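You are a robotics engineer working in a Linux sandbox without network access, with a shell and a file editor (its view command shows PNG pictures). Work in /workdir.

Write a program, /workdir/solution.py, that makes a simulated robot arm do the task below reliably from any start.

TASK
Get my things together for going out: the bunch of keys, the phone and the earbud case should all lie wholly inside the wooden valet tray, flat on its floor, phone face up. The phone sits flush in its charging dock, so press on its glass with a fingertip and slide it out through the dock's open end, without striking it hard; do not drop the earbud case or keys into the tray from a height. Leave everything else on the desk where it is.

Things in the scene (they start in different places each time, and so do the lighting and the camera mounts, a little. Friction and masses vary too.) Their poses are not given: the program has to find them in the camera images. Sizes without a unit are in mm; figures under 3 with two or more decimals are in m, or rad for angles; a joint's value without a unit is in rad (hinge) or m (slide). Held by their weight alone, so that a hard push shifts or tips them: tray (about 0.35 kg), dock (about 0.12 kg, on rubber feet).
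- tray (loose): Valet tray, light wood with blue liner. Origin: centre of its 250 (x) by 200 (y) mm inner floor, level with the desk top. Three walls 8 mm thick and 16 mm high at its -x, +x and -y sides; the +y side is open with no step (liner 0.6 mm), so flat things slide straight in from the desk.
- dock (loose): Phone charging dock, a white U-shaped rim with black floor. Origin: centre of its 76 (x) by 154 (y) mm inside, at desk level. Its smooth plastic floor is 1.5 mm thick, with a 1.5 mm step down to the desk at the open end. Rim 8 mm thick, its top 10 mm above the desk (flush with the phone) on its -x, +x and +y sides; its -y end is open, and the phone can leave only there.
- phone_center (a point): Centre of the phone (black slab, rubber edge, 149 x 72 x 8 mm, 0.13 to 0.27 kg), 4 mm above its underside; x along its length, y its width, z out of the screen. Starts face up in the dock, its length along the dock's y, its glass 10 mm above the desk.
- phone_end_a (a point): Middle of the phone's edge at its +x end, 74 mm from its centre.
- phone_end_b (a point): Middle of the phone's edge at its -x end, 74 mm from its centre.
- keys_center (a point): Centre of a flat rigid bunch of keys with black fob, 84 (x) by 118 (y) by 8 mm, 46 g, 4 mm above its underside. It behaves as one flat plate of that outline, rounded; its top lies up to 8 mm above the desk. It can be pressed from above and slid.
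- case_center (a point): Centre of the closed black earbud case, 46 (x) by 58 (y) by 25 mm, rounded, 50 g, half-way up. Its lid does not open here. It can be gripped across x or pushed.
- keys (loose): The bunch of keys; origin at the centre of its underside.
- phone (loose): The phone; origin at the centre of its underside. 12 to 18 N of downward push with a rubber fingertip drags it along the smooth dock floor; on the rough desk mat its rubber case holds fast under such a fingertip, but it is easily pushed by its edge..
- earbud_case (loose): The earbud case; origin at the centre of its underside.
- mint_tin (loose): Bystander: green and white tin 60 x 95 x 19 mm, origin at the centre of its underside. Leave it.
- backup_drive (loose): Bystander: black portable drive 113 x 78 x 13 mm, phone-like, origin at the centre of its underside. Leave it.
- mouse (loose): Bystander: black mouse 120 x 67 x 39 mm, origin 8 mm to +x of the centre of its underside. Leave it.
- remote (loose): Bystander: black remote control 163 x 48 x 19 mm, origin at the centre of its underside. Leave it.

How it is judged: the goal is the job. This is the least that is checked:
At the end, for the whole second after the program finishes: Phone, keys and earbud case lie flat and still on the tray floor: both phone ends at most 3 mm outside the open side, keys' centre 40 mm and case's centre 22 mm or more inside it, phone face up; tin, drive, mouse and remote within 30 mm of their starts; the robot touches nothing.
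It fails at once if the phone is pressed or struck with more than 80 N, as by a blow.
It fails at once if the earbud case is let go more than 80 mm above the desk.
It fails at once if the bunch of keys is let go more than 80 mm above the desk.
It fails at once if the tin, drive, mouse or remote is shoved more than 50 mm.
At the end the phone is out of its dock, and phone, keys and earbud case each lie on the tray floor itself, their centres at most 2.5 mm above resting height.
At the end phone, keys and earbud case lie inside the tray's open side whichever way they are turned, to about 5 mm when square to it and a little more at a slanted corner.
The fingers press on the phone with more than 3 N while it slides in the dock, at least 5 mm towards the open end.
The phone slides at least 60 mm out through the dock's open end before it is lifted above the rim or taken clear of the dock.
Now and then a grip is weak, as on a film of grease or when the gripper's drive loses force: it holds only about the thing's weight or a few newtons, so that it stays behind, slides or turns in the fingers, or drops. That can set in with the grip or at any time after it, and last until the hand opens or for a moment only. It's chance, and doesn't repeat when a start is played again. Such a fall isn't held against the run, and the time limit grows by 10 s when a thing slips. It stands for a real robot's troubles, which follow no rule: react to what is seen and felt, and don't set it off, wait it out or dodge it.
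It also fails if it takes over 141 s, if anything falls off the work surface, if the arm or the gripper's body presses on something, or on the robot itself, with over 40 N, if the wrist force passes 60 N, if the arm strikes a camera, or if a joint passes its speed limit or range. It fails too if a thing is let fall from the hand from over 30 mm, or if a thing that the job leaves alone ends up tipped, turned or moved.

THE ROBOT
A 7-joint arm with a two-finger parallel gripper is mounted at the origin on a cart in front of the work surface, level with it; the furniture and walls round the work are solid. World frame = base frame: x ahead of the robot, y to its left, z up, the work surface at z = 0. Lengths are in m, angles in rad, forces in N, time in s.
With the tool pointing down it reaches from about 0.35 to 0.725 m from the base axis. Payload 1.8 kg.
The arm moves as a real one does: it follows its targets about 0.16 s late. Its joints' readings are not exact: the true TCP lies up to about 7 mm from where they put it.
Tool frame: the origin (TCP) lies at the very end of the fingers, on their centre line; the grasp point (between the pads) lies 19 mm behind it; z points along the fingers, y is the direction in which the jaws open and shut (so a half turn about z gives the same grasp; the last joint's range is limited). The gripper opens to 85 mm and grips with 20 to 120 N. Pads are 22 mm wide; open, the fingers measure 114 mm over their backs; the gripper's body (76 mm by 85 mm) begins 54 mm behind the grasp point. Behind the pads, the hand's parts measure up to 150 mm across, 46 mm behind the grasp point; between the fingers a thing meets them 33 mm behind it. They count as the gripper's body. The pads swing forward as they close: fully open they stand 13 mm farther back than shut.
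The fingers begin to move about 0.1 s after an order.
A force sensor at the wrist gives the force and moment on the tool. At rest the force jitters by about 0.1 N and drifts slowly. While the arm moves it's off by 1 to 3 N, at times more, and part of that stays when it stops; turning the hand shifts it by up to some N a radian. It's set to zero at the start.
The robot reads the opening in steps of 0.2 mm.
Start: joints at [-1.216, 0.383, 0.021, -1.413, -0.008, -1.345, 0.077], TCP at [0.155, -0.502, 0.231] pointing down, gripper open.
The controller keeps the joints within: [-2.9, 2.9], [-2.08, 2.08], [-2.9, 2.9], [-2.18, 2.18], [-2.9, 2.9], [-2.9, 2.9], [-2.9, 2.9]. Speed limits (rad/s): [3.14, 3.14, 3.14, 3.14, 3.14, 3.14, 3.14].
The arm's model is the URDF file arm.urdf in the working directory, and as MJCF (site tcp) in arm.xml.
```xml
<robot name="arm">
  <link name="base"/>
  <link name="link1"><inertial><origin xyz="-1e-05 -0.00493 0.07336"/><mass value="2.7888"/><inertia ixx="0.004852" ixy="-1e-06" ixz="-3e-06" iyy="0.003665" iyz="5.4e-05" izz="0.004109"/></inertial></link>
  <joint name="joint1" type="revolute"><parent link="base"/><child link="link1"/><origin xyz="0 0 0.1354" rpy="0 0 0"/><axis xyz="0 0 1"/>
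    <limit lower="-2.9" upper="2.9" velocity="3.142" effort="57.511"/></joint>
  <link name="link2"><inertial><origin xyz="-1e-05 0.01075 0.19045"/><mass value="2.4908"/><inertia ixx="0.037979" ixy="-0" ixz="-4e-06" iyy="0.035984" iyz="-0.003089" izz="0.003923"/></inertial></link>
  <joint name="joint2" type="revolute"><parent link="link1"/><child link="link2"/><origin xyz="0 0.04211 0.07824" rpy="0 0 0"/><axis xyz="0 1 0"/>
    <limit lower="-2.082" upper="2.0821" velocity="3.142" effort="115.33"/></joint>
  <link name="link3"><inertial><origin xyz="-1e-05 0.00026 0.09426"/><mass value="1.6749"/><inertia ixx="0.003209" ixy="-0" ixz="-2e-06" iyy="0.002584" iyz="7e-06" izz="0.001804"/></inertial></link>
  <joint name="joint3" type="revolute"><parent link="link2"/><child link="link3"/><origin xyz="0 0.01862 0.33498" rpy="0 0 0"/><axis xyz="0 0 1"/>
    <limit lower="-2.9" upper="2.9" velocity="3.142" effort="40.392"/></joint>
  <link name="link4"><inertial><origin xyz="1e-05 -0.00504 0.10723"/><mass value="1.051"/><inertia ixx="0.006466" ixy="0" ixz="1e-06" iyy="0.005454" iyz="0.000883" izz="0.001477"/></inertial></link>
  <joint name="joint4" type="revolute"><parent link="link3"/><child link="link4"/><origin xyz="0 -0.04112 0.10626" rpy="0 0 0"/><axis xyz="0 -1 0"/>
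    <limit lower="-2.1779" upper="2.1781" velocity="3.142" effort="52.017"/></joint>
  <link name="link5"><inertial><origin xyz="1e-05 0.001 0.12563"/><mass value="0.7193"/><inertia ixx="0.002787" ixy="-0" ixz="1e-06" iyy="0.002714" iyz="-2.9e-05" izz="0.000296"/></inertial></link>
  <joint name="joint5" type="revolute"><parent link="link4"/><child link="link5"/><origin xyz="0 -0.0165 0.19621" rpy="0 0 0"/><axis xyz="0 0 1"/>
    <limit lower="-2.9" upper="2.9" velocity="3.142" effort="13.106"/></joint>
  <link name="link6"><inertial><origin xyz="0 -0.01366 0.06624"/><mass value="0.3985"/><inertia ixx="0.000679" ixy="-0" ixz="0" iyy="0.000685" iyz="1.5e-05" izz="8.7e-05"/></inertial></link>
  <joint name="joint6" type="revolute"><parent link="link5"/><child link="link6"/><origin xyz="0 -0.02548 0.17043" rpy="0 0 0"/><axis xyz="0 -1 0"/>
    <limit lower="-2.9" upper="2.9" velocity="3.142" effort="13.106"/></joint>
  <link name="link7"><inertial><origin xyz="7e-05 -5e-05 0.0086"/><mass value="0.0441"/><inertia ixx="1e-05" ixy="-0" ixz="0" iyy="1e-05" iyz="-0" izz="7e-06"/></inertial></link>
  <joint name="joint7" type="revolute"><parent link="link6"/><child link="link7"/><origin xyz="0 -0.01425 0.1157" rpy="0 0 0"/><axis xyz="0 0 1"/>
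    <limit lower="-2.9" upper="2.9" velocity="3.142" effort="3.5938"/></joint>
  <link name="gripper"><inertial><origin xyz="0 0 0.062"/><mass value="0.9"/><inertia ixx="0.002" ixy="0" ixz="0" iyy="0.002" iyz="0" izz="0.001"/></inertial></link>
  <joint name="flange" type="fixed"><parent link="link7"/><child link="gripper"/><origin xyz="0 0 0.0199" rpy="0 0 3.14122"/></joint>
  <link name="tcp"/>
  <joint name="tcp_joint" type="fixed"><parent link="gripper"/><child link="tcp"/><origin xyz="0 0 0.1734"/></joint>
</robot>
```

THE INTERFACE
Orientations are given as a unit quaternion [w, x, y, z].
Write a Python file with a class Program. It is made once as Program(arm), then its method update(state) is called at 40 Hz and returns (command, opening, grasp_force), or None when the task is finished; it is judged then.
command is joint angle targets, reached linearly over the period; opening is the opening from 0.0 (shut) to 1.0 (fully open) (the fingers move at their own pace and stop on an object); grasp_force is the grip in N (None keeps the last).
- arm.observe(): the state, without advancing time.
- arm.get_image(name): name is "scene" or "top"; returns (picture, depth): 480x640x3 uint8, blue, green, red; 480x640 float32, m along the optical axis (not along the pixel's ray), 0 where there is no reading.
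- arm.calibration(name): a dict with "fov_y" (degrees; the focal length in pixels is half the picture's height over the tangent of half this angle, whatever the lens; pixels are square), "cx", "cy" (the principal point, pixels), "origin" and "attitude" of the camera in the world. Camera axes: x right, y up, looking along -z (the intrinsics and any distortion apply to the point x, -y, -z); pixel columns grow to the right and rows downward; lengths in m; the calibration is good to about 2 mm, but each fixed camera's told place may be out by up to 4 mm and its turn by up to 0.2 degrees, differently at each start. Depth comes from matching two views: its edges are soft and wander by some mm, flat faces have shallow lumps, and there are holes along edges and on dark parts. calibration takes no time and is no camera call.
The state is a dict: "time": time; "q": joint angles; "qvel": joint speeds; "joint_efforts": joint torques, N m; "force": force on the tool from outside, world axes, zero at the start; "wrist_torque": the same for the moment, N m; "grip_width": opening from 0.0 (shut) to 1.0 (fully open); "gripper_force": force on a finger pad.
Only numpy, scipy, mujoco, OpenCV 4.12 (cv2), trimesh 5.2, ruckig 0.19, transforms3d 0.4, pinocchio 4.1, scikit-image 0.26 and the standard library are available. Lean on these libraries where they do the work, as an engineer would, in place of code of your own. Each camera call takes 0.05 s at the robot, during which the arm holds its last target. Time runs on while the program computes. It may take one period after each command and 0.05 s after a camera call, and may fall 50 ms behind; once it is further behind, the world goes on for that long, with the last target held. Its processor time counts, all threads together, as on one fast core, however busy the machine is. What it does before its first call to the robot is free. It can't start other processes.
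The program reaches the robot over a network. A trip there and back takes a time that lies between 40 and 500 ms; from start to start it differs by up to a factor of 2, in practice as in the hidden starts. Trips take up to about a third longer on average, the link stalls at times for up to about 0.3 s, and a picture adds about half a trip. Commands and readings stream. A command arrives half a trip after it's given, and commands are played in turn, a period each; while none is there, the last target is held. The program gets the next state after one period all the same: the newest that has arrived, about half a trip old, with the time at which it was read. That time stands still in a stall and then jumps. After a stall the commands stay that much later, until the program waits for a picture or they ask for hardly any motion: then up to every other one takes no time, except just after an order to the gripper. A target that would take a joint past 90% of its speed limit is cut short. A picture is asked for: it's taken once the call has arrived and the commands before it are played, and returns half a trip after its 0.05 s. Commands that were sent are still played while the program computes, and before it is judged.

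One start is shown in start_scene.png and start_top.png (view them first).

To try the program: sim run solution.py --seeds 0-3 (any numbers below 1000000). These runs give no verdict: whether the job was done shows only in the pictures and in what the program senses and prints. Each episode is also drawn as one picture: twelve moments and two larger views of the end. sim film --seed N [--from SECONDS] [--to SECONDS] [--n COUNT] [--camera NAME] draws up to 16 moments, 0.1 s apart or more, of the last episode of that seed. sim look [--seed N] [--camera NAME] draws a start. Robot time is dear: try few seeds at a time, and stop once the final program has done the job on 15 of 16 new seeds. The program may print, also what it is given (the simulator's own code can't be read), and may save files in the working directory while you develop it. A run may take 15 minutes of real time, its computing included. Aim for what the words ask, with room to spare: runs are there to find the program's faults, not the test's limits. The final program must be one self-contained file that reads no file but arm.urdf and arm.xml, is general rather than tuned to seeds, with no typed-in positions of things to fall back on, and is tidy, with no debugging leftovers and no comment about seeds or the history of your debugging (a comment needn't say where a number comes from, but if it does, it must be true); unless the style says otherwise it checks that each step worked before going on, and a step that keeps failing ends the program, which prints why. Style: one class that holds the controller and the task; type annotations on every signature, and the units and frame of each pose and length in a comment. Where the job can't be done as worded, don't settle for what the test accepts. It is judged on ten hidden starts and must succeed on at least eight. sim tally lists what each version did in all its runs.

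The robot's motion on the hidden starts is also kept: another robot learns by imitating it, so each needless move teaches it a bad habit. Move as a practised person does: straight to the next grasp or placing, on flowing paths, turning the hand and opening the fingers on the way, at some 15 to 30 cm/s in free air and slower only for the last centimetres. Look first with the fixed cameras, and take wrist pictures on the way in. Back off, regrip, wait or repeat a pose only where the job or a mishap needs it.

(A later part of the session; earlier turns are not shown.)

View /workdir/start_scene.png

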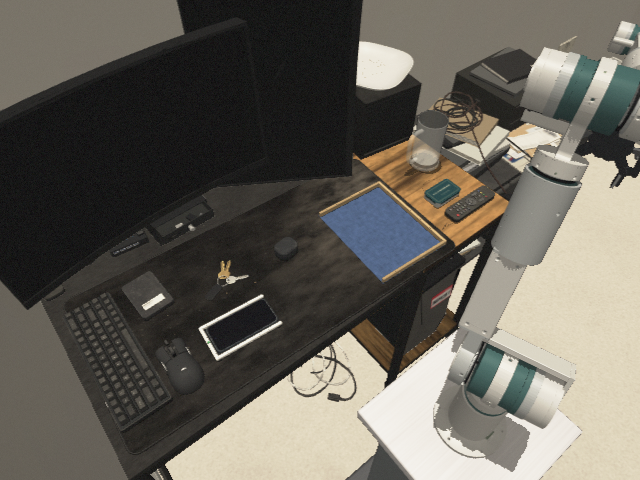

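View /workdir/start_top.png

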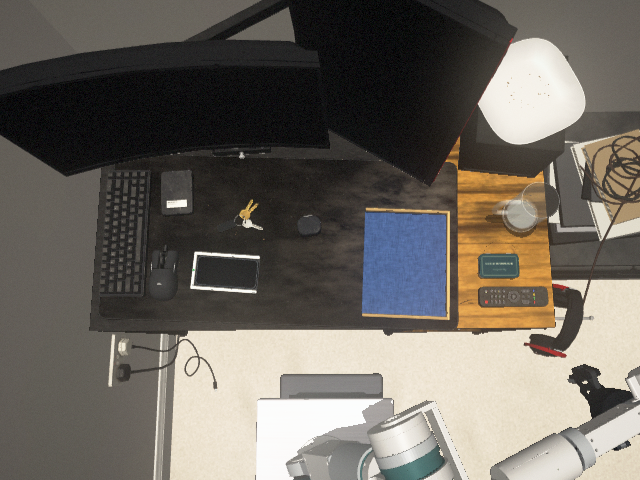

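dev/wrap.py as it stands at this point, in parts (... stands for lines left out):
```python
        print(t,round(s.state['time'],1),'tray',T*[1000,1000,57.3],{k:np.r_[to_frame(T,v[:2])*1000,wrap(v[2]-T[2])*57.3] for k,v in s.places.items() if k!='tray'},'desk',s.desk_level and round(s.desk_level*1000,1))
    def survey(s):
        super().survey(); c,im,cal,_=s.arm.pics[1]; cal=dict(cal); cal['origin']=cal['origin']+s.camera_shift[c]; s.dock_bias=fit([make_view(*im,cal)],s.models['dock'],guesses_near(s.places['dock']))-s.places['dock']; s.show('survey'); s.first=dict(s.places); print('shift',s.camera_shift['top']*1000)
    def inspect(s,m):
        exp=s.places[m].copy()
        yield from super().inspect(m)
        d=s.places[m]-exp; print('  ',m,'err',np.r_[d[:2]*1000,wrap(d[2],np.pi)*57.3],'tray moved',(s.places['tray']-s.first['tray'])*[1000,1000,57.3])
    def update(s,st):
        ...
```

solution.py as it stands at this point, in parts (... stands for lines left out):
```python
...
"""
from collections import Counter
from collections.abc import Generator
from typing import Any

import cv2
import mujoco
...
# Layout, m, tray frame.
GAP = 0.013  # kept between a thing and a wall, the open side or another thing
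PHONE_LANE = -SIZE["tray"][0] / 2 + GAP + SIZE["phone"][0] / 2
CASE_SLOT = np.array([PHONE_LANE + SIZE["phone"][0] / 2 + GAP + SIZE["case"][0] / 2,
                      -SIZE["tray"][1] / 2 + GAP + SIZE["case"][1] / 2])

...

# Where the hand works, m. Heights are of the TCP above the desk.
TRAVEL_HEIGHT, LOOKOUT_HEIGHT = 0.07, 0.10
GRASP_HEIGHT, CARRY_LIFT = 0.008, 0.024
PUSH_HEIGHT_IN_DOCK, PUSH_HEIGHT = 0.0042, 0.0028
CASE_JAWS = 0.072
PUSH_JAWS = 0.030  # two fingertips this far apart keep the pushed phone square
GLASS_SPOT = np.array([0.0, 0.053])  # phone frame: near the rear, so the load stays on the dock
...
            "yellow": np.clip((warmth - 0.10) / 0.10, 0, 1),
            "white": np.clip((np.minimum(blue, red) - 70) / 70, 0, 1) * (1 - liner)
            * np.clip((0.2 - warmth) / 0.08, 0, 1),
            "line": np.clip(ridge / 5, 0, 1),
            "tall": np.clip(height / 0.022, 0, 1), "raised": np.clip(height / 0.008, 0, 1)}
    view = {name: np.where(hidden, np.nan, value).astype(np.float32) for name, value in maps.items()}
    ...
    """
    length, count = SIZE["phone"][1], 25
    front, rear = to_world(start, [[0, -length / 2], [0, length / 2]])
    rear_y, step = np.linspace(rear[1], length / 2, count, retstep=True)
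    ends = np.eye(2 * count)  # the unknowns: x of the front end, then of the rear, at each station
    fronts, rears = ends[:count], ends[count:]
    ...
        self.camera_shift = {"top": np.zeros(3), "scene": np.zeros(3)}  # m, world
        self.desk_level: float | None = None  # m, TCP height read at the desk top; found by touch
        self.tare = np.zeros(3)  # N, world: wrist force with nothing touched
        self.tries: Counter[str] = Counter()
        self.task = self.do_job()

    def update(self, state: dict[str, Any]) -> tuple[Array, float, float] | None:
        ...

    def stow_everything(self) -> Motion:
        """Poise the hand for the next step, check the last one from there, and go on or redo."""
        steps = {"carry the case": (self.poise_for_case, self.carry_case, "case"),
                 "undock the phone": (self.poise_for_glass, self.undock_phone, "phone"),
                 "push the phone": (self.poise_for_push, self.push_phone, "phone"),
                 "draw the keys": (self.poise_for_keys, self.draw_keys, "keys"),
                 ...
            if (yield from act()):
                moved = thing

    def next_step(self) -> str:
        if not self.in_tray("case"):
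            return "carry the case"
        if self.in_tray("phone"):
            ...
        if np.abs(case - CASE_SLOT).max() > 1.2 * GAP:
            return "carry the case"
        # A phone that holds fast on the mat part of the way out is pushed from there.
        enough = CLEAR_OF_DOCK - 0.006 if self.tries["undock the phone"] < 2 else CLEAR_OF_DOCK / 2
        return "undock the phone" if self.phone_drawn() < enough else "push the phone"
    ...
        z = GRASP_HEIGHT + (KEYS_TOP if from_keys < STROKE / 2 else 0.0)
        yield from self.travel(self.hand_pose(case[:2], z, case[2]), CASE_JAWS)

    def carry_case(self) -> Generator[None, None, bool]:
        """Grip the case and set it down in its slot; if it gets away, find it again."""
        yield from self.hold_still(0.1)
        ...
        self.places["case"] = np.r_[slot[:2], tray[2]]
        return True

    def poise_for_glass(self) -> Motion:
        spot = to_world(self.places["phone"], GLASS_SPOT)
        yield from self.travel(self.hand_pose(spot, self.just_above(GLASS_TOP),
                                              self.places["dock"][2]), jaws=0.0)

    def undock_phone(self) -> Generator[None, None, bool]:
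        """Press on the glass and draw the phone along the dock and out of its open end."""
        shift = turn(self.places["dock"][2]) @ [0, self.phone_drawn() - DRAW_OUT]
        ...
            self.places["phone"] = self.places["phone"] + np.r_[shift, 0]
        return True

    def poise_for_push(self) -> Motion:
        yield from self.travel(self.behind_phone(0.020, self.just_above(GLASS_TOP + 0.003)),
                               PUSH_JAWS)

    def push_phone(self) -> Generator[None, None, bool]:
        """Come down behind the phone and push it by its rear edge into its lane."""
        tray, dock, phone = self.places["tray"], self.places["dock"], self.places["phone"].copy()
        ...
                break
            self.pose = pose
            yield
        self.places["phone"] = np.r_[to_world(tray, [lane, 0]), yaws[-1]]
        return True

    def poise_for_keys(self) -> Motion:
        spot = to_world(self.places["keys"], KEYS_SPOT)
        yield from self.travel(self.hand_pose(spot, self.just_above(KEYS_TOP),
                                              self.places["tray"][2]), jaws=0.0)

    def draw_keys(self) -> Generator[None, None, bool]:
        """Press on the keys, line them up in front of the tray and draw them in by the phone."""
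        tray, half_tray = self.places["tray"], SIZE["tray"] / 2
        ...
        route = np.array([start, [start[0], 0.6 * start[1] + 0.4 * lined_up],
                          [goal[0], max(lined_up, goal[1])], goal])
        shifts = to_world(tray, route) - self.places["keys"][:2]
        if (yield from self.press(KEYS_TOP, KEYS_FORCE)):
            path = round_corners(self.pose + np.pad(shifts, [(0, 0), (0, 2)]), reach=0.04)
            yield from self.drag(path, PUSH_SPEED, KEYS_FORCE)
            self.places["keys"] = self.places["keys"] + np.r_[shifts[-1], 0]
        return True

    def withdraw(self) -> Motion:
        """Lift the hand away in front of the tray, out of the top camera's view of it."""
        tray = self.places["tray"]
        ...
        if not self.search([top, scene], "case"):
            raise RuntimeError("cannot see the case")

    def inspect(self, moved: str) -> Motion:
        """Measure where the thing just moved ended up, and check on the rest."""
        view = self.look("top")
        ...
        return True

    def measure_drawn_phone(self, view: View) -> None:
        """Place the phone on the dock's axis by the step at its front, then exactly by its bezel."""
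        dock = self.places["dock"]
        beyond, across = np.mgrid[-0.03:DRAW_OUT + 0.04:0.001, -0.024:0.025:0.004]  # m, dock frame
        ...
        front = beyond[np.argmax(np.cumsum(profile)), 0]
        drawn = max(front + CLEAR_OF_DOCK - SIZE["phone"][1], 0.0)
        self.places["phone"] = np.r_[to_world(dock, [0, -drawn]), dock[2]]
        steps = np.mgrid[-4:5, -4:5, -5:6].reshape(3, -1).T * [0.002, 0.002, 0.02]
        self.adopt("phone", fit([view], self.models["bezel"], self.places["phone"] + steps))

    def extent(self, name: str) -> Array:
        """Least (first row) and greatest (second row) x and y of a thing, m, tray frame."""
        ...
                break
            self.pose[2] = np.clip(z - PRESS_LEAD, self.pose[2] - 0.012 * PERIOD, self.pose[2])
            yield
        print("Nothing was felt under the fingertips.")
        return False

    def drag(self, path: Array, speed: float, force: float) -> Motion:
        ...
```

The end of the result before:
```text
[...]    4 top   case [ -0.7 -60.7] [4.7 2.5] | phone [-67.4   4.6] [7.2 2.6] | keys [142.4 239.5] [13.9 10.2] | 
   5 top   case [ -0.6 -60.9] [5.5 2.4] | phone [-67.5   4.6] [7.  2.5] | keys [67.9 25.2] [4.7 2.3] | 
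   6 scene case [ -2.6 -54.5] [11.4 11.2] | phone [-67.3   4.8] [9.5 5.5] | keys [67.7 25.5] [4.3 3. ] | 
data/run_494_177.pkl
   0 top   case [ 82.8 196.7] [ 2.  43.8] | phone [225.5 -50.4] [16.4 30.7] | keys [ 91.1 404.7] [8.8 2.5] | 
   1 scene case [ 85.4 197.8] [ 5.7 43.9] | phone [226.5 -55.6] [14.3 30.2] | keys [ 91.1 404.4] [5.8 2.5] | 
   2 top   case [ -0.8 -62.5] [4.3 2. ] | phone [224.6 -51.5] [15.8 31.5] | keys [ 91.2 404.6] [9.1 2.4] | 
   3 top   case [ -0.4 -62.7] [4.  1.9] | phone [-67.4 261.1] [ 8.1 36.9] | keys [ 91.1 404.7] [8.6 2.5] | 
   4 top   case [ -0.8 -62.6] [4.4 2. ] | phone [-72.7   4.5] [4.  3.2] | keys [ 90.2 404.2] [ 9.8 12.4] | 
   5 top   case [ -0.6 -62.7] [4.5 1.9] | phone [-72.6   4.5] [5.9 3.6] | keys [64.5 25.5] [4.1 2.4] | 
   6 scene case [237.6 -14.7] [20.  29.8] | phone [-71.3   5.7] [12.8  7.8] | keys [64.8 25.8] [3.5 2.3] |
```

```bash
cd /workdir; python - <<'E'
s=open('solution.py').read()
def rep(a,b):
    global s
    assert s.count(a)==1,(s.count(a),a); s=s.replace(a,b)
rep("ridge / 5,","ridge / 4,")
rep('''        steps = np.mgrid[-4:5, -4:5, -5:6].reshape(3, -1).T * [0.002, 0.002, 0.02]
        self.adopt("phone", fit([view], self.models["bezel"], self.places["phone"] + steps))
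''','''        if drawn > CLEAR_OF_DOCK - 0.015:
            steps = np.mgrid[-4:5, -4:5, -5:6].reshape(3, -1).T * [0.002, 0.002, 0.02]
            self.adopt("phone", fit([view], self.models["bezel"], self.places["phone"] + steps))
''')
rep("then exactly by its bezel.","and once out by its bezel.")
open('solution.py','w').write(s)
E
cat > dev/drop_tail.py <<'E'
_P2=Program
class Program(_P2):
    n=0
    def update(s,st):
        r=super().update(st)
        if r is None: return r
        if s.log[-1][0]=='carry_case' and s.tries['carry the case']==1 and (s.n or (s.pose[2]>.0085 and s.pose[1]<DROP_Y)):
            s.n+=1
            if s.n<16: return r[0],.62,r[2]
        if s.tries['undock the phone'] and STOP:
            s.task=iter(()); 
        return r
    def find(s,name):
        yield from super().find(name); s.show('found '+name)
E
t(){ (cat solution.py dev/wrap.py; echo "DROP_Y=$2; STOP=$3"; cat dev/drop_tail.py) | sed "s#data/run_#data/drop$1_#" > dev/drop.py; sim run dev/drop.py --seeds $1 > /tmp/o_$1.txt 2>&1; grep -v Fz /tmp/o_$1.txt; }
t 11 1.0 1; t 14 0.06 0; t 17 -0.12 1
```

```text
seed 11: ran (20.48 s, 0.8 s of it while the program computed)
  peaks (forces smoothed over 0.04 s; joint_speed as a share of its limit): {'wrist_N': 6.16, 'joint_speed': 0.27}
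  printed:
    survey 0.0 tray [ 464.6 -184.6   -5.3] {'dock': array([-94.5, 433.5,   1.9]), 'keys': array([ 96.1, 219.7,  27.8]), 'phone': array([-94.5, 433.5,   1.9]), 'case': array([ 77.9, 414.5,   7. ])} desk None
    shift [0.2 0.9 0. ]
    The case is not in the hand.
    found case 8.4 tray [ 464.6 -184.6   -5.3] {'dock': array([-94.5, 433.5,   1.9]), 'keys': array([ 96.1, 219.7,  27.8]), 'phone': array([-94.5, 433.5,   1.9]), 'case': array([ 65.7, 410. ,  10.6])} desk None
    Trying again to carry the case.
       case err [-6.  -1.2  6.5] tray moved [0. 0. 0.]
    end 18.1 tray [ 464.6 -184.6   -5.3] {'dock': array([-94.5, 433.5,   1.9]), 'keys': array([ 96.1, 219.7,  27.8]), 'phone': array([-94.5, 433.5,   1.9]), 'case': array([ -9.8, -59.8,   6.5])} desk None
    dock moved [-0.4 -0.1  0.1]
    data/drop11_464_184.pkl
seed 11 drawn, picture: /workdir/pics/film_15_11.png
1 run
seed 14: ran (39.12 s, 1.12 s of it while the program computed)
  peaks (forces smoothed over 0.04 s; joint_speed as a share of its limit): {'wrist_N': 19.07, 'joint_speed': 0.23}
  printed:
    survey 0.0 tray [ 494.1 -192.6   -3.6] {'dock': array([-80.9, 435.4,   5.2]), 'keys': array([ 65.5, 218.7, -14.4]), 'phone': array([-80.9, 435.4,   5.2]), 'case': array([ 70.3, 436.9,  22.7])} desk None
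    shift [ 1.  -0.2  0. ]
    The case is not in the hand.
    found case 9.5 tray [ 494.1 -192.6   -3.6] {'dock': array([-80.9, 435.4,   5.2]), 'keys': array([ 65.5, 218.7, -14.4]), 'phone': array([-80.9, 435.4,   5.2]), 'case': array([ 38.3, 248.3,  22.1])} desk None
    Trying again to carry the case.
       case err [ 0.3  0.3 -7.1] tray moved [-0.   0.   0.1]
       phone err [4.1 9.3 2.7] tray moved [-0.   0.   0.1]
       phone err [2.9 7.7 0.8] tray moved [-0.   0.   0.1]
       keys err [-2.2  3.4 -0. ] tray moved [-0.   0.1  0.1]
    Done: the earbud case, the phone and the keys are in the tray.
    end 36.7 tray [ 494.1 -192.5   -3.5] {'dock': array([-80.1, 435.4,   5.1]), 'keys': array([ 58.6,  21.9, -14.4]), 'phone': array([-74.1,   8. ,   0.4]), 'case': array([ -4. , -57.7,  -6.5])} desk 3.9
    dock moved [-0.   0.  -0.1]
    data/drop14_494_192.pkl
seed 14 drawn, picture: /workdir/pics/film_16_14.png
1 run
seed 17: ran (24.55 s, 0.99 s of it while the program computed)
  peaks (forces smoothed over 0.04 s; joint_speed as a share of its limit): {'wrist_N': 5.97, 'joint_speed': 0.29}
  printed:
    survey 0.0 tray [ 497.6 -195.6   -1.7] {'dock': array([-92.2, 424.5,   2.6]), 'keys': array([ 51.7, 264.5, -17.9]), 'phone': array([-92.2, 424.5,   2.6]), 'case': array([ 72.2, 426.1, -15.8])} desk None
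    shift [2.4 0.9 0. ]
    found case 14.0 tray [ 497.4 -195.6   -1.6] {'dock': array([-91.4, 424.7,   2.6]), 'keys': array([ 52.4, 264.4, -18.1]), 'phone': array([-91.4, 424.7,   2.6]), 'case': array([ 9.1, 68.9, 17.9])} desk None
       case err [ 16.5 126.4  17.9] tray moved [-0.2 -0.   0.1]
    Trying again to carry the case.
       case err [-1.4 -1.   1.2] tray moved [-0.2 -0.   0.1]
    end 22.5 tray [ 497.4 -195.6   -1.6] {'dock': array([-91.4, 424.7,   2.6]), 'keys': array([ 52.4, 264.4, -18.1]), 'phone': array([-91.4, 424.7,   2.6]), 'case': array([ -5.4, -59. ,   1.2])} desk None
    dock moved [-0.2  0.3  0.1]
    data/drop17_497_195.pkl
seed 17 drawn, picture: /workdir/pics/film_17_17.png
1 run
```

```bash
cd /workdir; python - <<'E'
s=open('solution.py').read()
def rep(a,b,n=1):
    global s
    assert s.count(a)==n,(s.count(a),a); s=s.replace(a,b)
def between(a,b,new):
    global s
    i=s.index(a); j=s.index(b,i); s=s[:i]+new+s[j:]
between('''        steps = {"carry the case"''',"    def next_step",'''        steps = {"carry the case": (self.poise_for_case, self.carry_case),
                 "undock the phone": (self.poise_for_glass, self.undock_phone),
                 "push the phone": (self.poise_for_push, self.push_phone),
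                 "draw the keys": (self.poise_for_keys, self.draw_keys),
                 "finish": (self.withdraw, None)}
        while True:
            step = self.next_step()
            poise, act = steps[step]
            yield from poise()
            if self.unchecked is not None:
                poised = self.pose.copy()
                yield from self.inspect()
                if self.next_step() != step or not np.array_equal(poised, self.pose):
                    continue
            if act is None:
                return
            self.tries[step] += 1
            if self.tries[step] > TRIES:
                raise RuntimeError(f"could not {step} in {TRIES} tries")
            if self.tries[step] > 1:
                print(f"Trying again to {step}.")
            yield from act()

''')
rep('''        self.tries: Counter[str] = Counter()
''','''        self.unchecked: str | None = None  # the thing that was moved and has not been seen since
        self.tries: Counter[str] = Counter()
''')
between("    def carry_case","    def poise_for_glass",'''    def carry_case(self) -> Motion:
        """Grip the case and set it down in its slot; if it gets away, find it again.

        The hand glides down at a shallow slope, so that if the case slips out before the
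        readings can tell, the fingers pass it by rather than come down on top of it.
        """
        yield from self.hold_still(0.1)
        self.jaws = 0.0
        for _ in range(round(2.0 / PERIOD)):
            yield
            if self.state["gripper_force"] > GRIP_FORCE / 2 or self.jaws_read() < SIZE["case"][0]:
                break
        start, tray, up = self.pose, self.places["tray"], np.array([0, 0, 1, 0])
        slot = self.hand_pose(to_world(tray, CASE_SLOT), start[2], tray[2])
        glide = slot + (start - slot) * GLIDE / max(np.linalg.norm((start - slot)[:2]), 1.5 * GLIDE)
        path = round_corners([start, start + CARRY_LIFT * up, glide + CARRY_LIFT * up,
                              slot + 0.004 * up, slot], reach=0.03)
        for pose in np.vstack([pace(path, TRAVEL_SPEED, 0.5), [slot] * 5]):
            if self.jaws_read() < SIZE["case"][0] - 0.008:
                print("The case is not in the hand.")
                yield from self.rise()
                self.jaws = CASE_JAWS
                yield from self.find("case")
                return
            self.pose = pose
            yield
        self.jaws = min(max(self.jaws_read(), SIZE["case"][0]) + 0.016, STROKE)
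        yield from self.hold_still(0.2)
        self.expect("case", np.r_[slot[:2], tray[2]])

''')
rep("GRASP_HEIGHT, CARRY_LIFT = 0.008, 0.024\n","GRASP_HEIGHT, CARRY_LIFT = 0.008, 0.024\nGLIDE = 0.15  # the case comes down over this distance\n")
between("    def undock_phone","    def poise_for_push",'''    def undock_phone(self) -> Motion:
        """Press on the glass and draw the phone along the dock and out of its open end."""
        shift = turn(self.places["dock"][2]) @ [0, self.phone_drawn() - DRAW_OUT]  # m, world
        if not (yield from self.press(GLASS_TOP, GLASS_FORCE)):
            raise RuntimeError("did not feel the phone's glass where it should be")
        yield from self.drag(np.array([self.pose, self.pose + np.r_[shift, 0, 0]]),
                             DRAW_SPEED, GLASS_FORCE)
        self.expect("phone", self.places["phone"] + np.r_[shift, 0])

''')
rep("def push_phone(self) -> Generator[None, None, bool]:","def push_phone(self) -> Motion:")
rep("def draw_keys(self) -> Generator[None, None, bool]:","def draw_keys(self) -> Motion:")
rep('''        self.places["phone"] = np.r_[to_world(tray, [lane, 0]), yaws[-1]]
        return True
''','''        self.expect("phone", np.r_[to_world(tray, [lane, PHONE_DEPTH]), yaws[-1]])
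''')
rep("np.linspace(rear[1], length / 2, count","np.linspace(rear[1], PHONE_DEPTH + length / 2, count")
rep('''CASE_SLOT = np''','''PHONE_DEPTH = -0.005  # y of the phone's centre
CASE_SLOT = np''')
between('''        if (yield from self.press(KEYS_TOP''',"    def withdraw",'''        if not (yield from self.press(KEYS_TOP, KEYS_FORCE)):
            print("The keys are not under the fingertips.")
            yield from self.find("keys")
            return
        path = round_corners(self.pose + np.pad(shifts, [(0, 0), (0, 2)]), reach=0.04)
        yield from self.drag(path, PUSH_SPEED, KEYS_FORCE)
        self.expect("keys", self.places["keys"] + np.r_[shifts[-1], 0])

''')
rep('''        print("Nothing was felt under the fingertips.")
''','')
between("    def inspect","    def find",'''    def expect(self, name: str, place: Array) -> None:
        """Note the place to which a thing should have gone, for the next picture to check."""
        self.places[name], self.unchecked = place, name

    def inspect(self) -> Motion:
        """Measure where the thing just moved ended up, and check on the rest."""
        view = self.look("top")
        stowed = [name for name in ("case", "phone", "keys") if self.in_tray(name)]
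        if self.unchecked == "phone" and "phone" not in stowed:
            self.measure_drawn_phone(view)
        self.unchecked = None
        self.track(view, "tray")
        if "keys" not in stowed:
            self.track(view, "keys")
        for name in stowed:
            if not self.track(view, name) and not self.search([view], name):
                yield from self.find(name)
        yield

''')
rep("from typing import Any\n","from typing import Any\n")
open('solution.py','w').write(s)
w=open('dev/wrap.py').read()
w=w.replace("def inspect(s,m):\n        exp=","def inspect(s):\n        m=s.unchecked; exp=").replace("super().inspect(m)","super().inspect()")
open('dev/wrap.py','w').write(w)
E
cat solution.py; awk 'length>100' solution.py
```

```text
"""Put the earbud case, the phone and the keys into the valet tray.

The case is picked up and set down at the back of the tray. The phone is drawn right out of its
dock under the fingertips, whose pressure also keeps the light dock in place, then pushed by its
rear edge into the lane along one wall. The keys are drawn in under the fingertips along the other
wall. Each step is checked in a picture taken once the hand is poised for the next, and is done
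again if it did not work.

Conventions: lengths in m, angles in rad, forces in N, times in s.
A "place" is [x, y, yaw] of a thing on the desk, in the world frame.
A "pose" is [x, y, z, yaw] of the TCP pointing down, in the world frame; yaw is that of tool x.
The phone's frame here has its length along y, as the dock's has.
"""
from collections import Counter
from collections.abc import Generator
from typing import Any

import cv2
import mujoco
import numpy as np
from numpy.typing import ArrayLike
from scipy.optimize import lsq_linear, minimize
from scipy.spatial.transform import Rotation

Array = np.ndarray
View = dict[str, Array]  # feature maps of one picture, and its 3x4 world-to-pixel "projection"
Term = tuple[str, Array, Array]  # feature, points (m, thing's frame), the feature's value there
Motion = Generator[None, None, None]  # yields once per control period

cv2.setNumThreads(1)

PERIOD = 0.025

# Outlines (x, y) and heights, m, each in the thing's own frame.
SIZE = {"tray": np.array([0.250, 0.200]), "dock": np.array([0.076, 0.154]),
        "phone": np.array([0.072, 0.149]), "keys": np.array([0.084, 0.118]),
        "case": np.array([0.046, 0.058])}
ROUNDING = {"phone": 0.010, "keys": 0.020, "case": 0.016}
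WALL = 0.008  # thickness of the tray's walls and the dock's rim
GLASS_TOP, KEYS_TOP, CASE_TOP = 0.010, 0.008, 0.025

# Layout, m, tray frame.
GAP = 0.013  # kept between a thing and a wall, the open side or another thing
PHONE_LANE = -SIZE["tray"][0] / 2 + GAP + SIZE["phone"][0] / 2
PHONE_DEPTH = -0.005  # y of the phone's centre
CASE_SLOT = np.array([PHONE_LANE + SIZE["phone"][0] / 2 + GAP + SIZE["case"][0] / 2,
                      -SIZE["tray"][1] / 2 + GAP + SIZE["case"][1] / 2])

# Hand, m.
STROKE = 0.085  # jaws fully open
PAD_HALF_WIDTH = 0.011
TCP_ERROR = 0.007  # the most the true TCP lies from where the joint readings put it
GRIP_FORCE = 20.0  # N
ARM_STIFFNESS = 5000.0  # N/m, roughly, when the fingers press down
PRESS_LEAD = 0.0032  # the most the target may be below the reported TCP when feeling downwards

# Where the hand works, m. Heights are of the TCP above the desk.
TRAVEL_HEIGHT, LOOKOUT_HEIGHT = 0.07, 0.10
GRASP_HEIGHT, CARRY_LIFT = 0.008, 0.024
GLIDE = 0.15  # the case comes down over this distance
PUSH_HEIGHT_IN_DOCK, PUSH_HEIGHT = 0.0042, 0.0028
CASE_JAWS = 0.072
PUSH_JAWS = 0.030  # two fingertips this far apart keep the pushed phone square
GLASS_SPOT = np.array([0.0, 0.053])  # phone frame: near the rear, so the load stays on the dock
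KEYS_SPOT = np.array([0.005, -0.004])  # keys frame: on the ring and the key heads
CLEAR_OF_DOCK = (SIZE["dock"][1] + SIZE["phone"][1]) / 2  # phone's travel until it is out
DRAW_OUT = CLEAR_OF_DOCK + 0.017

TRAVEL_SPEED, PUSH_SPEED, DRAW_SPEED = 0.28, 0.12, 0.08  # m/s
GLASS_FORCE, KEYS_FORCE = 14.0, 11.0  # N
TOUCH_FORCE = 3.0  # N
JAM_FORCE = 25.0  # N, sideways
TRIES = 4
WORST_MISFIT = 0.11


def turn(yaw: float) -> Array:
    return np.array([[np.cos(yaw), -np.sin(yaw)], [np.sin(yaw), np.cos(yaw)]])


def wrap(angle: float, period: float = 2 * np.pi) -> float:
    return (angle + period / 2) % period - period / 2


def to_world(place: Array, points: ArrayLike) -> Array:
    """Points (x, y) from the frame of a place to the world."""
    return np.asarray(points) @ turn(place[2]).T + place[:2]


def to_frame(place: Array, points: ArrayLike) -> Array:
    """Points (x, y) from the world to the frame of a place."""
    return (np.asarray(points) - place[:2]) @ turn(place[2])


def box_distance(points: Array, size: Array, rounding: float = 0.0) -> Array:
    """Signed distance (m) of points from a centred, rounded rectangle."""
    beyond = np.abs(points) - size / 2 + rounding
    return (np.linalg.norm(np.maximum(beyond, 0), axis=1)
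            + np.minimum(beyond.max(axis=1), 0) - rounding)


def make_models() -> dict[str, list[Term]]:
    """How each thing looks: samples of image features on both sides of its edges."""
    grid = np.mgrid[-0.141:0.142:0.002, -0.141:0.142:0.002].reshape(2, -1).T  # m, thing's frame
    grid = np.random.default_rng(0).permutation(grid)

    def term(feature: str, distance: Array, z: float, inside: float, outside: float) -> Term:
        near = np.flatnonzero((distance > -inside) & (distance < outside))[:900]
        return (feature, np.c_[grid[near], np.full(len(near), z)],
                np.clip(0.5 - distance[near] / 0.004, 0, 1))

    def three_walls(size: Array, open_side: int) -> Array:
        outer = box_distance(grid + [0, open_side * WALL / 2], size + [2 * WALL, WALL])
        inner = box_distance(grid - [0, open_side * WALL], size + [0, 2 * WALL])
        return np.maximum(outer, -inner)

    def key(head: ArrayLike, tip: ArrayLike) -> Array:
        offset, blade = grid - head, np.subtract(tip, head)
        along = np.clip(offset @ blade / (blade @ blade), 0, 1)
        return np.minimum(np.linalg.norm(offset, axis=1) - 0.0125,
                          np.linalg.norm(offset - along[:, None] * blade, axis=1) - 0.004)

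    brass = np.minimum(key([0.015, -0.017], [0.038, -0.048]), key([0.015, -0.017], [0.023, -0.055]))
    steel = key([-0.009, -0.011], [-0.038, -0.036])
    case = box_distance(grid, SIZE["case"], ROUNDING["case"])
    phone = box_distance(grid, SIZE["phone"], ROUNDING["phone"])
    bezel = grid[np.abs(phone + 0.0015) < 0.0006]  # the light line round the phone's glass
    return {
        "tray": [term("blue", box_distance(grid, SIZE["tray"]), 0.002, 0.008, 0.008),
                 term("yellow", three_walls(SIZE["tray"], 1), 0.014, 0.004, 0.006)],
        "dock": [term("white", three_walls(SIZE["dock"], -1), 0.009, 0.004, 0.006)],
        "keys": [term("yellow", brass, 0.004, 0.013, 0.006),
                 term("white", steel, 0.003, 0.013, 0.006)],
        "case": [term("tall", case, 0.022, 0.025, 0.012),
                 term("not blue", case, 0.015, 0.008, 0.006)],
        "phone": [term("raised", phone, 0.008, 0.015, 0.012),
                  term("not blue", phone, 0.005, 0.008, 0.006)],
        "bezel": [("line", np.c_[bezel, np.full(len(bezel), 0.008)], np.ones(len(bezel)))],
    }


def make_view(picture: Array, depth: Array, calibration: dict[str, Any]) -> View:
    """Feature maps from 0 to 1, NaN where unknown or hidden behind something high."""
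    focal = picture.shape[0] / 2 / np.tan(np.radians(calibration["fov_y"]) / 2)
    lens = np.array([[focal, 0, calibration["cx"]], [0, focal, calibration["cy"]], [0, 0, 1]])
    axes = Rotation.from_quat(calibration["attitude"], scalar_first=True).as_matrix() * [1, -1, -1]
    origin = np.asarray(calibration["origin"])
    rows, columns = np.indices(depth.shape, dtype=np.float32)
    rays = cv2.transform(cv2.merge([columns, rows, np.ones_like(rows)]), axes @ np.linalg.inv(lens))
    x, y, z = cv2.split(rays * depth[..., None] + origin.astype(np.float32))  # m, world
    read = depth > 0
    z -= np.median(z[read & (np.abs(z) < 0.012) & (x > 0.3) & (np.hypot(x, y) < 0.65)])
    hidden = cv2.dilate((read & (z > 0.07)).astype(np.uint8), np.ones((5, 5), np.uint8)) > 0
    known = (read & ~hidden).astype(np.float32)
    support = cv2.GaussianBlur(known, (7, 7), 1.0)
    height = cv2.GaussianBlur(z * known, (7, 7), 1.0) / np.where(support > 0.01, support, np.nan)

    blue, _, red = cv2.split(picture.astype(np.float32))
    grey = cv2.cvtColor(picture, cv2.COLOR_BGR2GRAY)
    ridge = cv2.GaussianBlur(grey.astype(np.float32), (5, 5), 0.7) - cv2.medianBlur(grey, 7)
    warmth = (red - blue) / (red + blue + 40)
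    liner = np.clip((-warmth - 0.06) / 0.08, 0, 1)
    maps = {"blue": liner, "not blue": 1 - liner,
            "yellow": np.clip((warmth - 0.10) / 0.10, 0, 1),
            "white": np.clip((np.minimum(blue, red) - 70) / 70, 0, 1) * (1 - liner)
            * np.clip((0.2 - warmth) / 0.08, 0, 1),
            "line": np.clip(ridge / 4, 0, 1),
            "tall": np.clip(height / 0.022, 0, 1), "raised": np.clip(height / 0.008, 0, 1)}
    view = {name: np.where(hidden, np.nan, value).astype(np.float32) for name, value in maps.items()}
    view["projection"] = lens @ np.c_[axes.T, -axes.T @ origin]
    return view


def sample(view: View, feature: str, points: Array) -> Array:
    """A feature at an (n, m, 3) array of points, m, world frame."""
    pixels = cv2.perspectiveTransform(points.astype(np.float32), view["projection"])
    return cv2.remap(view[feature], pixels, None, cv2.INTER_LINEAR, borderValue=np.nan)


def misfits(views: list[View], model: list[Term], places: Array) -> Array:
    """Mean squared error for each term (rows) and place (columns); 0.25 is no evidence."""
    x0, y0, yaw = np.atleast_2d(places).T[..., None]
    cos, sin = np.cos(yaw), np.sin(yaw)
    errors = []
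    for feature, points, wanted in model:
        x, y, z = points.T
        world = np.dstack(np.broadcast_arrays(x0 + cos * x - sin * y, y0 + sin * x + cos * y, z))
        error = np.array([sample(view, feature, world) - wanted for view in views])
        errors.append(np.nan_to_num(error ** 2, nan=0.25).mean(axis=(0, 2)))
    return np.array(errors)


def fit(views: list[View], model: list[Term], guesses: Array, starts: int = 1) -> Array | None:
    """The place that the best guesses refine to, or None if the thing is not seen there."""
    steps = np.vstack([np.zeros(3), np.diag([0.005, 0.005, 0.08])])
    ranked = guesses[np.argsort(misfits(views, model, guesses).mean(axis=0))]
    results = [minimize(lambda place: misfits(views, model, place).mean(), guess,
                        method="Nelder-Mead",
                        options={"initial_simplex": guess + steps, "xatol": 2e-3, "fatol": 3e-4})
               for guess in ranked[:starts]]
    place = min(results, key=lambda result: result.fun).x
    return place if misfits(views, model, place).min() < WORST_MISFIT else None


def guesses_near(place: Array) -> Array:
    return place + np.mgrid[-2:3, -2:3, -1:2].reshape(3, -1).T * [0.006, 0.006, 0.1]


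def guesses_anywhere(view: View, model: list[Term], span: ArrayLike = (-0.5, 0.5)) -> Array:
    """For each of many yaws, the place within reach where the model's first term matches best.

    `span` bounds the places' y, m, world frame.
    """
    feature, points, wanted = model[0]
    cell = 0.004  # m
    x, y = np.mgrid[0.28:0.74:cell, span[0]:span[1]:cell]  # m, world
    plan = np.nan_to_num(sample(view, feature, np.dstack([x, y, np.full_like(x, points[0, 2])])),
                         nan=float(wanted.mean()))
    half = int(np.linalg.norm(points[:, :2], axis=1).max() / cell) + 1
    guesses = []
    for yaw in np.radians(np.arange(-180, 180, 6)):
        kernel = np.zeros((2 * half + 1, 2 * half + 1), np.float32)
        cells = np.rint(points[:, :2] @ turn(yaw).T / cell).astype(int) + half
        np.add.at(kernel, tuple(cells.T), wanted - wanted.mean())
        best = np.argmax(cv2.filter2D(plan, -1, kernel, borderType=cv2.BORDER_CONSTANT))
        guesses.append([x.flat[best], y.flat[best], yaw])
    return np.array(guesses)


def round_corners(waypoints: ArrayLike, reach: float) -> Array:
    """A path through waypoints (x, y, z, ...), each corner cut up to `reach` (m) along its legs."""
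    points = np.asarray(waypoints, float)
    legs = np.maximum(np.linalg.norm(np.diff(points[:, :3], axis=0), axis=1), 1e-9)
    most = np.full(len(legs), 0.5)
    most[[0, -1]] = 0.75
    cut = np.minimum(reach / legs, most)
    t = np.linspace(0, 1, 40)[:, None]
    curves = [corner + (1 - t) ** 2 * cut[i] * (points[i] - corner)
              + t ** 2 * cut[i + 1] * (points[i + 2] - corner)
              for i, corner in enumerate(points[1:-1])]
    return np.vstack([points[:1], *curves, points[-1:]])


def pace(path: Array, speed: ArrayLike, acceleration: float) -> Array:
    """One pose per period along a path of poses, from rest to rest.

    `speed` (m/s) is one limit or a limit for each point; bends are taken more slowly.
    """
    metric = [1, 1, 1, 0.15]  # m per rad of yaw
    marks = np.r_[0, np.cumsum(np.linalg.norm(np.diff(path, axis=0) * metric, axis=1))]
    if marks[-1] < 1e-5:
        return path[-1:]
    along, step = np.linspace(0, marks[-1], int(marks[-1] / 0.001) + 4, retstep=True)
    dense = np.column_stack([np.interp(along, marks, column) for column in path.T])
    bend = np.linalg.norm(np.gradient(np.gradient(dense[:, :3], step, axis=0), step, axis=0), axis=1)
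    limit = np.minimum(np.interp(along, marks, np.broadcast_to(speed, marks.shape)) ** 2,
                       2 * acceleration / (bend + 1e-6))
    limit[[0, -1]] = 0
    gain = 2 * acceleration * along
    speeds = np.sqrt(np.maximum(0, np.minimum(
        np.minimum.accumulate(limit - gain) + gain,
        np.minimum.accumulate((limit + gain)[::-1])[::-1] - gain)))
    times = np.r_[0, np.cumsum(2 * step / (speeds[1:] + speeds[:-1]))]
    ticks = np.arange(PERIOD, times[-1] + PERIOD, PERIOD)
    return np.column_stack([np.interp(ticks, times, column) for column in dense.T])


def plan_push(start: Array, lane: float) -> Array:
    """Rows [x, y, yaw] for the phone's rear edge, from the phone at `start` to rest in its lane.

    All in the tray frame. Pushed by two fingertips, the phone's front end can only move a
    little askew of its length, while the rear can be swung further; both stay clear of the wall.
    """
    length, count = SIZE["phone"][1], 25
    front, rear = to_world(start, [[0, -length / 2], [0, length / 2]])
    rear_y, step = np.linspace(rear[1], PHONE_DEPTH + length / 2, count, retstep=True)
    ends = np.eye(2 * count)  # the unknowns: x of the front end, then of the rear, at each station
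    fronts, rears = ends[:count], ends[count:]
    slant = (fronts - rears) / length
    heading = (slant[1:] + slant[:-1]) / 2
    travel = max(abs(step), 1e-4)
    terms = [((np.diff(fronts, axis=0) / travel - heading) / 0.15, 0.0),
             ((np.diff(rears, axis=0) / travel - heading) / 0.40, 0.0),
             (np.diff(rears, 2, axis=0) / travel / 0.15, 0.0),
             (fronts[:1] / 1e-5, front[0] / 1e-5), (rears[:1] / 1e-5, rear[0] / 1e-5),
             (fronts[-1:] / 5e-4, lane / 5e-4), (rears[-1:] / 2e-3, lane / 2e-3)]
    inside = np.r_[rear_y - length, rear_y] < SIZE["tray"][1] / 2 + 0.005
    inside[[0, count]] = False
    lowest = np.where(inside, lane - GAP / 3, -np.inf)
    x = lsq_linear(np.vstack([rows for rows, _ in terms]),
                   np.concatenate([np.full(len(rows), value) for rows, value in terms]),
                   bounds=(lowest, np.inf), method="bvls").x
    return np.column_stack([rears @ x, rear_y, np.arcsin(np.clip(slant @ x, -1, 1))])
< truncated lines 294-428 >
...phone and push it by its rear edge into its lane."""
        tray, dock, phone = self.places["tray"], self.places["dock"], self.places["phone"].copy()
        phone[:2] = to_world(phone, [0, min(self.phone_drawn() - CLEAR_OF_DOCK, 0)])
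        lane = min(PHONE_LANE, (self.extent("case")[0, 0] - SIZE["tray"][0] / 2) / 2)
        edge = plan_push(np.r_[to_frame(tray, phone[:2]), wrap(phone[2] - tray[2])], lane)
        yaws = edge[:, 2] + tray[2]
        tips = to_world(tray, edge[:, :2]) + PAD_HALF_WIDTH * np.c_[-np.sin(yaws), np.cos(yaws)]
        past_dock = -to_frame(dock, tips)[:, 1] - SIZE["dock"][1] / 2 - PAD_HALF_WIDTH
        heights = self.desk_level + np.interp(past_dock, [0.005, 0.03],
                                              [PUSH_HEIGHT_IN_DOCK, PUSH_HEIGHT])
        landing = round_corners([self.pose, self.behind_phone(0.014, heights[0]),
                                 self.behind_phone(0.0, heights[0])], reach=0.008)
        path = np.vstack([landing, np.c_[tips, heights, landing[-1, 3] + yaws - yaws[0]]])
        speeds = np.r_[np.full(len(landing), 0.05), np.full(len(tips), PUSH_SPEED)]
        for pose in pace(path, speeds, 0.3):
            if self.jammed():
                break
            self.pose = pose
            yield
        self.expect("phone", np.r_[to_world(tray, [lane, PHONE_DEPTH]), yaws[-1]])

    def poise_for_keys(self) -> Motion:
        spot = to_world(self.places["keys"], KEYS_SPOT)
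        yield from self.travel(self.hand_pose(spot, self.just_above(KEYS_TOP),
                                              self.places["tray"][2]), jaws=0.0)

    def draw_keys(self) -> Motion:
        """Press on the keys, line them up in front of the tray and draw them in by the phone."""
        tray, half_tray = self.places["tray"], SIZE["tray"] / 2
        start = to_frame(tray, self.places["keys"][:2])
        half = np.diff(self.extent("keys"), axis=0)[0] / 2
        spare = half_tray[0] - self.extent("phone")[1, 0] - 2 * half[0]
        goal = half_tray - half - [np.clip(spare / 2, 0.004, GAP), GAP + 0.005]
        lined_up = min(start[1], half_tray[1] + half[1] + GAP)
        route = np.array([start, [start[0], 0.6 * start[1] + 0.4 * lined_up],
                          [goal[0], max(lined_up, goal[1])], goal])
        shifts = to_world(tray, route) - self.places["keys"][:2]
        if not (yield from self.press(KEYS_TOP, KEYS_FORCE)):
            print("The keys are not under the fingertips.")
            yield from self.find("keys")
            return
        path = round_corners(self.pose + np.pad(shifts, [(0, 0), (0, 2)]), reach=0.04)
        yield from self.drag(path, PUSH_SPEED, KEYS_FORCE)
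        self.expect("keys", self.places["keys"] + np.r_[shifts[-1], 0])

    def withdraw(self) -> Motion:
        """Lift the hand away in front of the tray, out of the top camera's view of it."""
        tray = self.places["tray"]
        spot = to_world(tray, [0.03, SIZE["tray"][1] / 2 + 0.11])
        yield from self.travel(np.r_[spot, LOOKOUT_HEIGHT, self.pose[3]], self.jaws)

    # ---- Where things are ----

    def survey(self) -> None:
        """Find everything with both cameras, and shift each camera to agree with their mean."""
        top, scene = self.look("top"), self.look("scene")
        for name in ("tray", "dock", "keys"):
            place = fit([top], self.models[name], guesses_anywhere(top, self.models[name]), 3)
            if place is None:
                raise RuntimeError(f"cannot see the {name}")
            self.places[name] = np.r_[place[:2], wrap(place[2])]
        seen = {name: fit([scene], self.models[name], guesses_near(self.places[name]))
                for name in ("dock", "keys")}
        gaps = [place[:2] - self.places[name][:2] for name, place in seen.items() if place is not None]
        shift = np.r_[np.mean(gaps, axis=0) / 2 if gaps else [0, 0], 0]
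        self.camera_shift = {"top": shift, "scene": -shift}
        for view, camera in ((top, "top"), (scene, "scene")):
            view["projection"][:, 3] -= view["projection"][:, :3] @ self.camera_shift[camera]
        for place in self.places.values():
            place += shift
        self.places["phone"] = self.places["dock"].copy()
        if not self.search([top, scene], "case"):
            raise RuntimeError("cannot see the case")

    def expect(self, name: str, place: Array) -> None:
        """Note the place to which a thing should have gone, for the next picture to check."""
        self.places[name], self.unchecked = place, name

    def inspect(self) -> Motion:
        """Measure where the thing just moved ended up, and check on the rest."""
        view = self.look("top")
        stowed = [name for name in ("case", "phone", "keys") if self.in_tray(name)]
        if self.unchecked == "phone" and "phone" not in stowed:
            self.measure_drawn_phone(view)
        self.unchecked = None
        self.track(view, "tray")
        if "keys" not in stowed:
            self.track(view, "keys")
        for name in stowed:
            if not self.track(view, name) and not self.search([view], name):
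                yield from self.find(name)
        yield

    def find(self, name: str) -> Motion:
        """Search the desk for a thing that is not where it should be, moving aside if need be."""
        if name == "case" and self.search([self.look("scene")], name):
            return
        spot = to_world(self.places["dock"], [0, SIZE["dock"][1] / 2])
        yield from self.travel(self.hand_pose(spot, LOOKOUT_HEIGHT, self.places["dock"][2]), self.jaws)
        yield from self.arrive()
        view = self.look("top")
        for other in ("tray", "keys"):
            self.track(view, other)
        if not self.search([view], name) and not self.search([self.look("top")], name):
            raise RuntimeError(f"lost sight of the {name}")

    def look(self, camera: str) -> View:
        calibration = dict(self.arm.calibration(camera))
        calibration["origin"] = calibration["origin"] + self.camera_shift[camera]
        return make_view(*self.arm.get_image(camera), calibration)

    def search(self, views: list[View], name: str) -> bool:
        """Look for a thing from the back of the tray to the back of the dock."""
        span = [self.places["tray"][1] - SIZE["tray"][1] / 2,
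                self.places["dock"][1] + SIZE["dock"][1] / 2]
        guesses = np.vstack([guesses_anywhere(view, self.models[name], span) for view in views])
        return self.adopt(name, fit(views, self.models[name], guesses, 3))

    def track(self, view: View, name: str) -> bool:
        return self.adopt(name, fit([view], self.models[name], guesses_near(self.places[name])))

    def adopt(self, name: str, place: Array | None) -> bool:
        if place is None:
            return False
        if name in ("case", "phone"):  # alike from both ends
            place[2] = self.places["tray"][2] + wrap(place[2] - self.places["tray"][2], np.pi)
        self.places[name] = place
        return True

    def measure_drawn_phone(self, view: View) -> None:
        """Place the phone on the dock's axis by the step at its front, and once out by its bezel."""
        dock = self.places["dock"]
        beyond, across = np.mgrid[-0.03:DRAW_OUT + 0.04:0.001, -0.024:0.025:0.004]  # m, dock frame
        strip = to_world(dock, np.dstack([across, -SIZE["dock"][1] / 2 - beyond]))
        raised = sample(view, "raised", np.dstack([strip, np.full_like(across, GLASS_TOP)]))
        profile = np.nan_to_num(raised - 0.5).mean(axis=1)
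        front = beyond[np.argmax(np.cumsum(profile)), 0]
        drawn = max(front + CLEAR_OF_DOCK - SIZE["phone"][1], 0.0)
        self.places["phone"] = np.r_[to_world(dock, [0, -drawn]), dock[2]]
        if drawn > CLEAR_OF_DOCK - 0.015:
            steps = np.mgrid[-4:5, -4:5, -5:6].reshape(3, -1).T * [0.002, 0.002, 0.02]
            self.adopt("phone", fit([view], self.models["bezel"], self.places["phone"] + steps))

    def extent(self, name: str) -> Array:
        """Least (first row) and greatest (second row) x and y of a thing, m, tray frame."""
        tray, place = self.places["tray"], self.places[name]
        half = np.abs(turn(place[2] - tray[2])) @ (SIZE[name] / 2 - ROUNDING[name]) + ROUNDING[name]
        return to_frame(tray, place[:2]) + np.array([-half, half])

    def in_tray(self, name: str) -> bool:
        """Whether a thing is within the walls, as far as can be seen, and inside the open side."""
        extent, half = self.extent(name), SIZE["tray"] / 2
        return bool((np.abs(extent) < half + WALL).all() and extent[1, 1] < half[1] - 0.003)

    def phone_drawn(self) -> float:
        """How far (m) the phone has come from the middle of the dock towards the open end."""
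        return float(-to_frame(self.places["dock"], self.places["phone"][:2])[1])

    def behind_phone(self, gap: float, z: float) -> Array:
        """The pose at height z (m, world) with the pads `gap` (m) behind the phone's rear edge."""
        phone = self.places["phone"]
        spot = to_world(phone, [0, SIZE["phone"][1] / 2 + PAD_HALF_WIDTH + gap])
        return self.hand_pose(spot, z, phone[2])

    def just_above(self, height: float) -> float:
        """A TCP height (m, world) that is sure to clear a surface `height` above the desk."""
        return height + (TCP_ERROR if self.desk_level is None else self.desk_level + 0.002)

    # ---- Moving and feeling ----

    @staticmethod
    def hand_pose(spot: Array, z: float, yaw: float) -> Array:
        """The pose over `spot` with the jaws along the x axis of a thing at `yaw` (world frame).

        Of the two half turns it takes the one that the last joint can reach.
        """
        middle = np.arctan2(spot[1], spot[0]) - 1.13
        return np.r_[spot, z, middle + wrap(yaw - np.pi / 2 - middle, np.pi)]

    def travel(self, goal: Array, jaws: float) -> Motion:
        """Arc through free air to a pose, setting the jaws (m) once clear of what was touched."""
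        start = self.pose.copy()
        distance = np.linalg.norm((goal - start)[:2])
        crest = min(TRAVEL_HEIGHT, max(start[2], goal[2]) + 0.3 * distance)
        waypoints = [start]
        if start[2] < crest:
            waypoints.append(np.r_[start[:2], crest, start[3]])
        if goal[2] < crest:
            waypoints.append(np.r_[goal[:2], max(crest, 0.4 * start[2]), goal[3]])
        poses = pace(round_corners([*waypoints, goal], reach=0.12), TRAVEL_SPEED, 0.6)
        clear = min(0.045, poses[:, 2].max() - 0.005)
        for pose in poses:
            if pose[2] >= clear:
                self.jaws = jaws
            self.pose = pose
            yield

    def rise(self) -> Motion:
        """Go straight up, clear of everything on the desk."""
        z = max(self.pose[2], LOOKOUT_HEIGHT)
        yield from self.travel(np.r_[self.pose[:2], z, self.pose[3]], self.jaws)

    def press(self, height: float, force: float) -> Generator[None, None, bool]:
        """Lower the fingertips onto a surface `height` (m) above the desk; False if none is felt.

        The target never leads the reported TCP by much, so the force stays bounded however late
        the readings are. It is left short of `force` (N), as joint friction adds to it in a drag.
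        """
        yield from self.arrive()
        self.tare = np.array(self.state["force"])
        lowest = height + (-TCP_ERROR if self.desk_level is None else self.desk_level) - 0.004
        for _ in range(round(10 / PERIOD)):
            z = self.tcp_pose(self.state["q"])[2]
            if self.state["force"][2] - self.tare[2] > TOUCH_FORCE:
                if self.desk_level is None:
                    self.desk_level = z - height
                self.pose[2] = z - 0.75 * force / ARM_STIFFNESS
                yield
                return True
            if z < lowest:
                break
            self.pose[2] = np.clip(z - PRESS_LEAD, self.pose[2] - 0.012 * PERIOD, self.pose[2])
            yield
        return False

    def drag(self, path: Array, speed: float, force: float) -> Motion:
        """Follow a level path of poses while keeping about `force` (N) on the fingertips."""
        z = self.pose[2]
        poses = pace(path, speed, 0.25)
        for pose in np.vstack([poses, poses[[-1] * 4]]):
            if self.jammed():
                return
            excess = self.state["force"][2] - self.tare[2] - force
            z += excess / ARM_STIFFNESS * PERIOD
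            self.pose = np.r_[pose[:2], z, pose[3]]
            yield

    def arrive(self) -> Motion:
        """Wait, briefly at most, for the readings to show the hand at its target."""
        for _ in range(round(1.5 / PERIOD)):
            if np.linalg.norm((self.tcp_pose(self.state["q"]) - self.pose)[:3]) < 0.004:
                return
            yield

    def hold_still(self, duration: float) -> Motion:
        for _ in range(round(duration / PERIOD)):
            yield

    def jaws_read(self) -> float:
        """The opening that the gripper reports, m."""
        return self.state["grip_width"] * STROKE

    def jammed(self) -> bool:
        return bool(np.linalg.norm((self.state["force"] - self.tare)[:2]) > JAM_FORCE)

    # ---- Kinematics ----

    def tcp_pose(self, joints: Array) -> Array:
        data = self.configuration
        data.qpos[:] = joints
        mujoco.mj_kinematics(self.kinematics, data)
        return np.r_[data.site_xpos[0], np.arctan2(data.site_xmat[0, 3], data.site_xmat[0, 0])]

    def solve_joints(self, pose: Array) -> Array:
        """Joint angles for a pose, by Newton steps from the last targets with joint 3 held."""
        model, data = self.kinematics, self.configuration
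        cos, sin = np.cos(pose[3]), np.sin(pose[3])
        axes = np.array([[cos, sin, 0], [sin, -cos, 0], [0, 0, -1]])  # rows: tool x, y, z
        joints, free = self.joints.copy(), [0, 1, 3, 4, 5, 6]
        jacobian = np.zeros((6, 7))
        for _ in range(3):
            offset = pose[:3] - self.tcp_pose(joints)[:3]
            twist = np.cross(data.site_xmat[0].reshape(3, 3).T, axes).sum(axis=0) / 2
            mujoco.mj_comPos(model, data)
            mujoco.mj_jacSite(model, data, jacobian[:3], jacobian[3:], 0)
            joints[free] += np.linalg.solve(jacobian[:, free], np.r_[offset, twist])
        return np.clip(joints, *(0.99 * model.jnt_range.T))
    view = {name: np.where(hidden, np.nan, value).astype(np.float32) for name, value in maps.items()}
    bend = np.linalg.norm(np.gradient(np.gradient(dense[:, :3], step, axis=0), step, axis=0), axis=1)
        gaps = [place[:2] - self.places[name][:2] for name, place in seen.items() if place is not None]
        yield from self.travel(self.hand_pose(spot, LOOKOUT_HEIGHT, self.places["dock"][2]), self.jaws)
        """Place the phone on the dock's axis by the step at its front, and once out by its bezel."""
```

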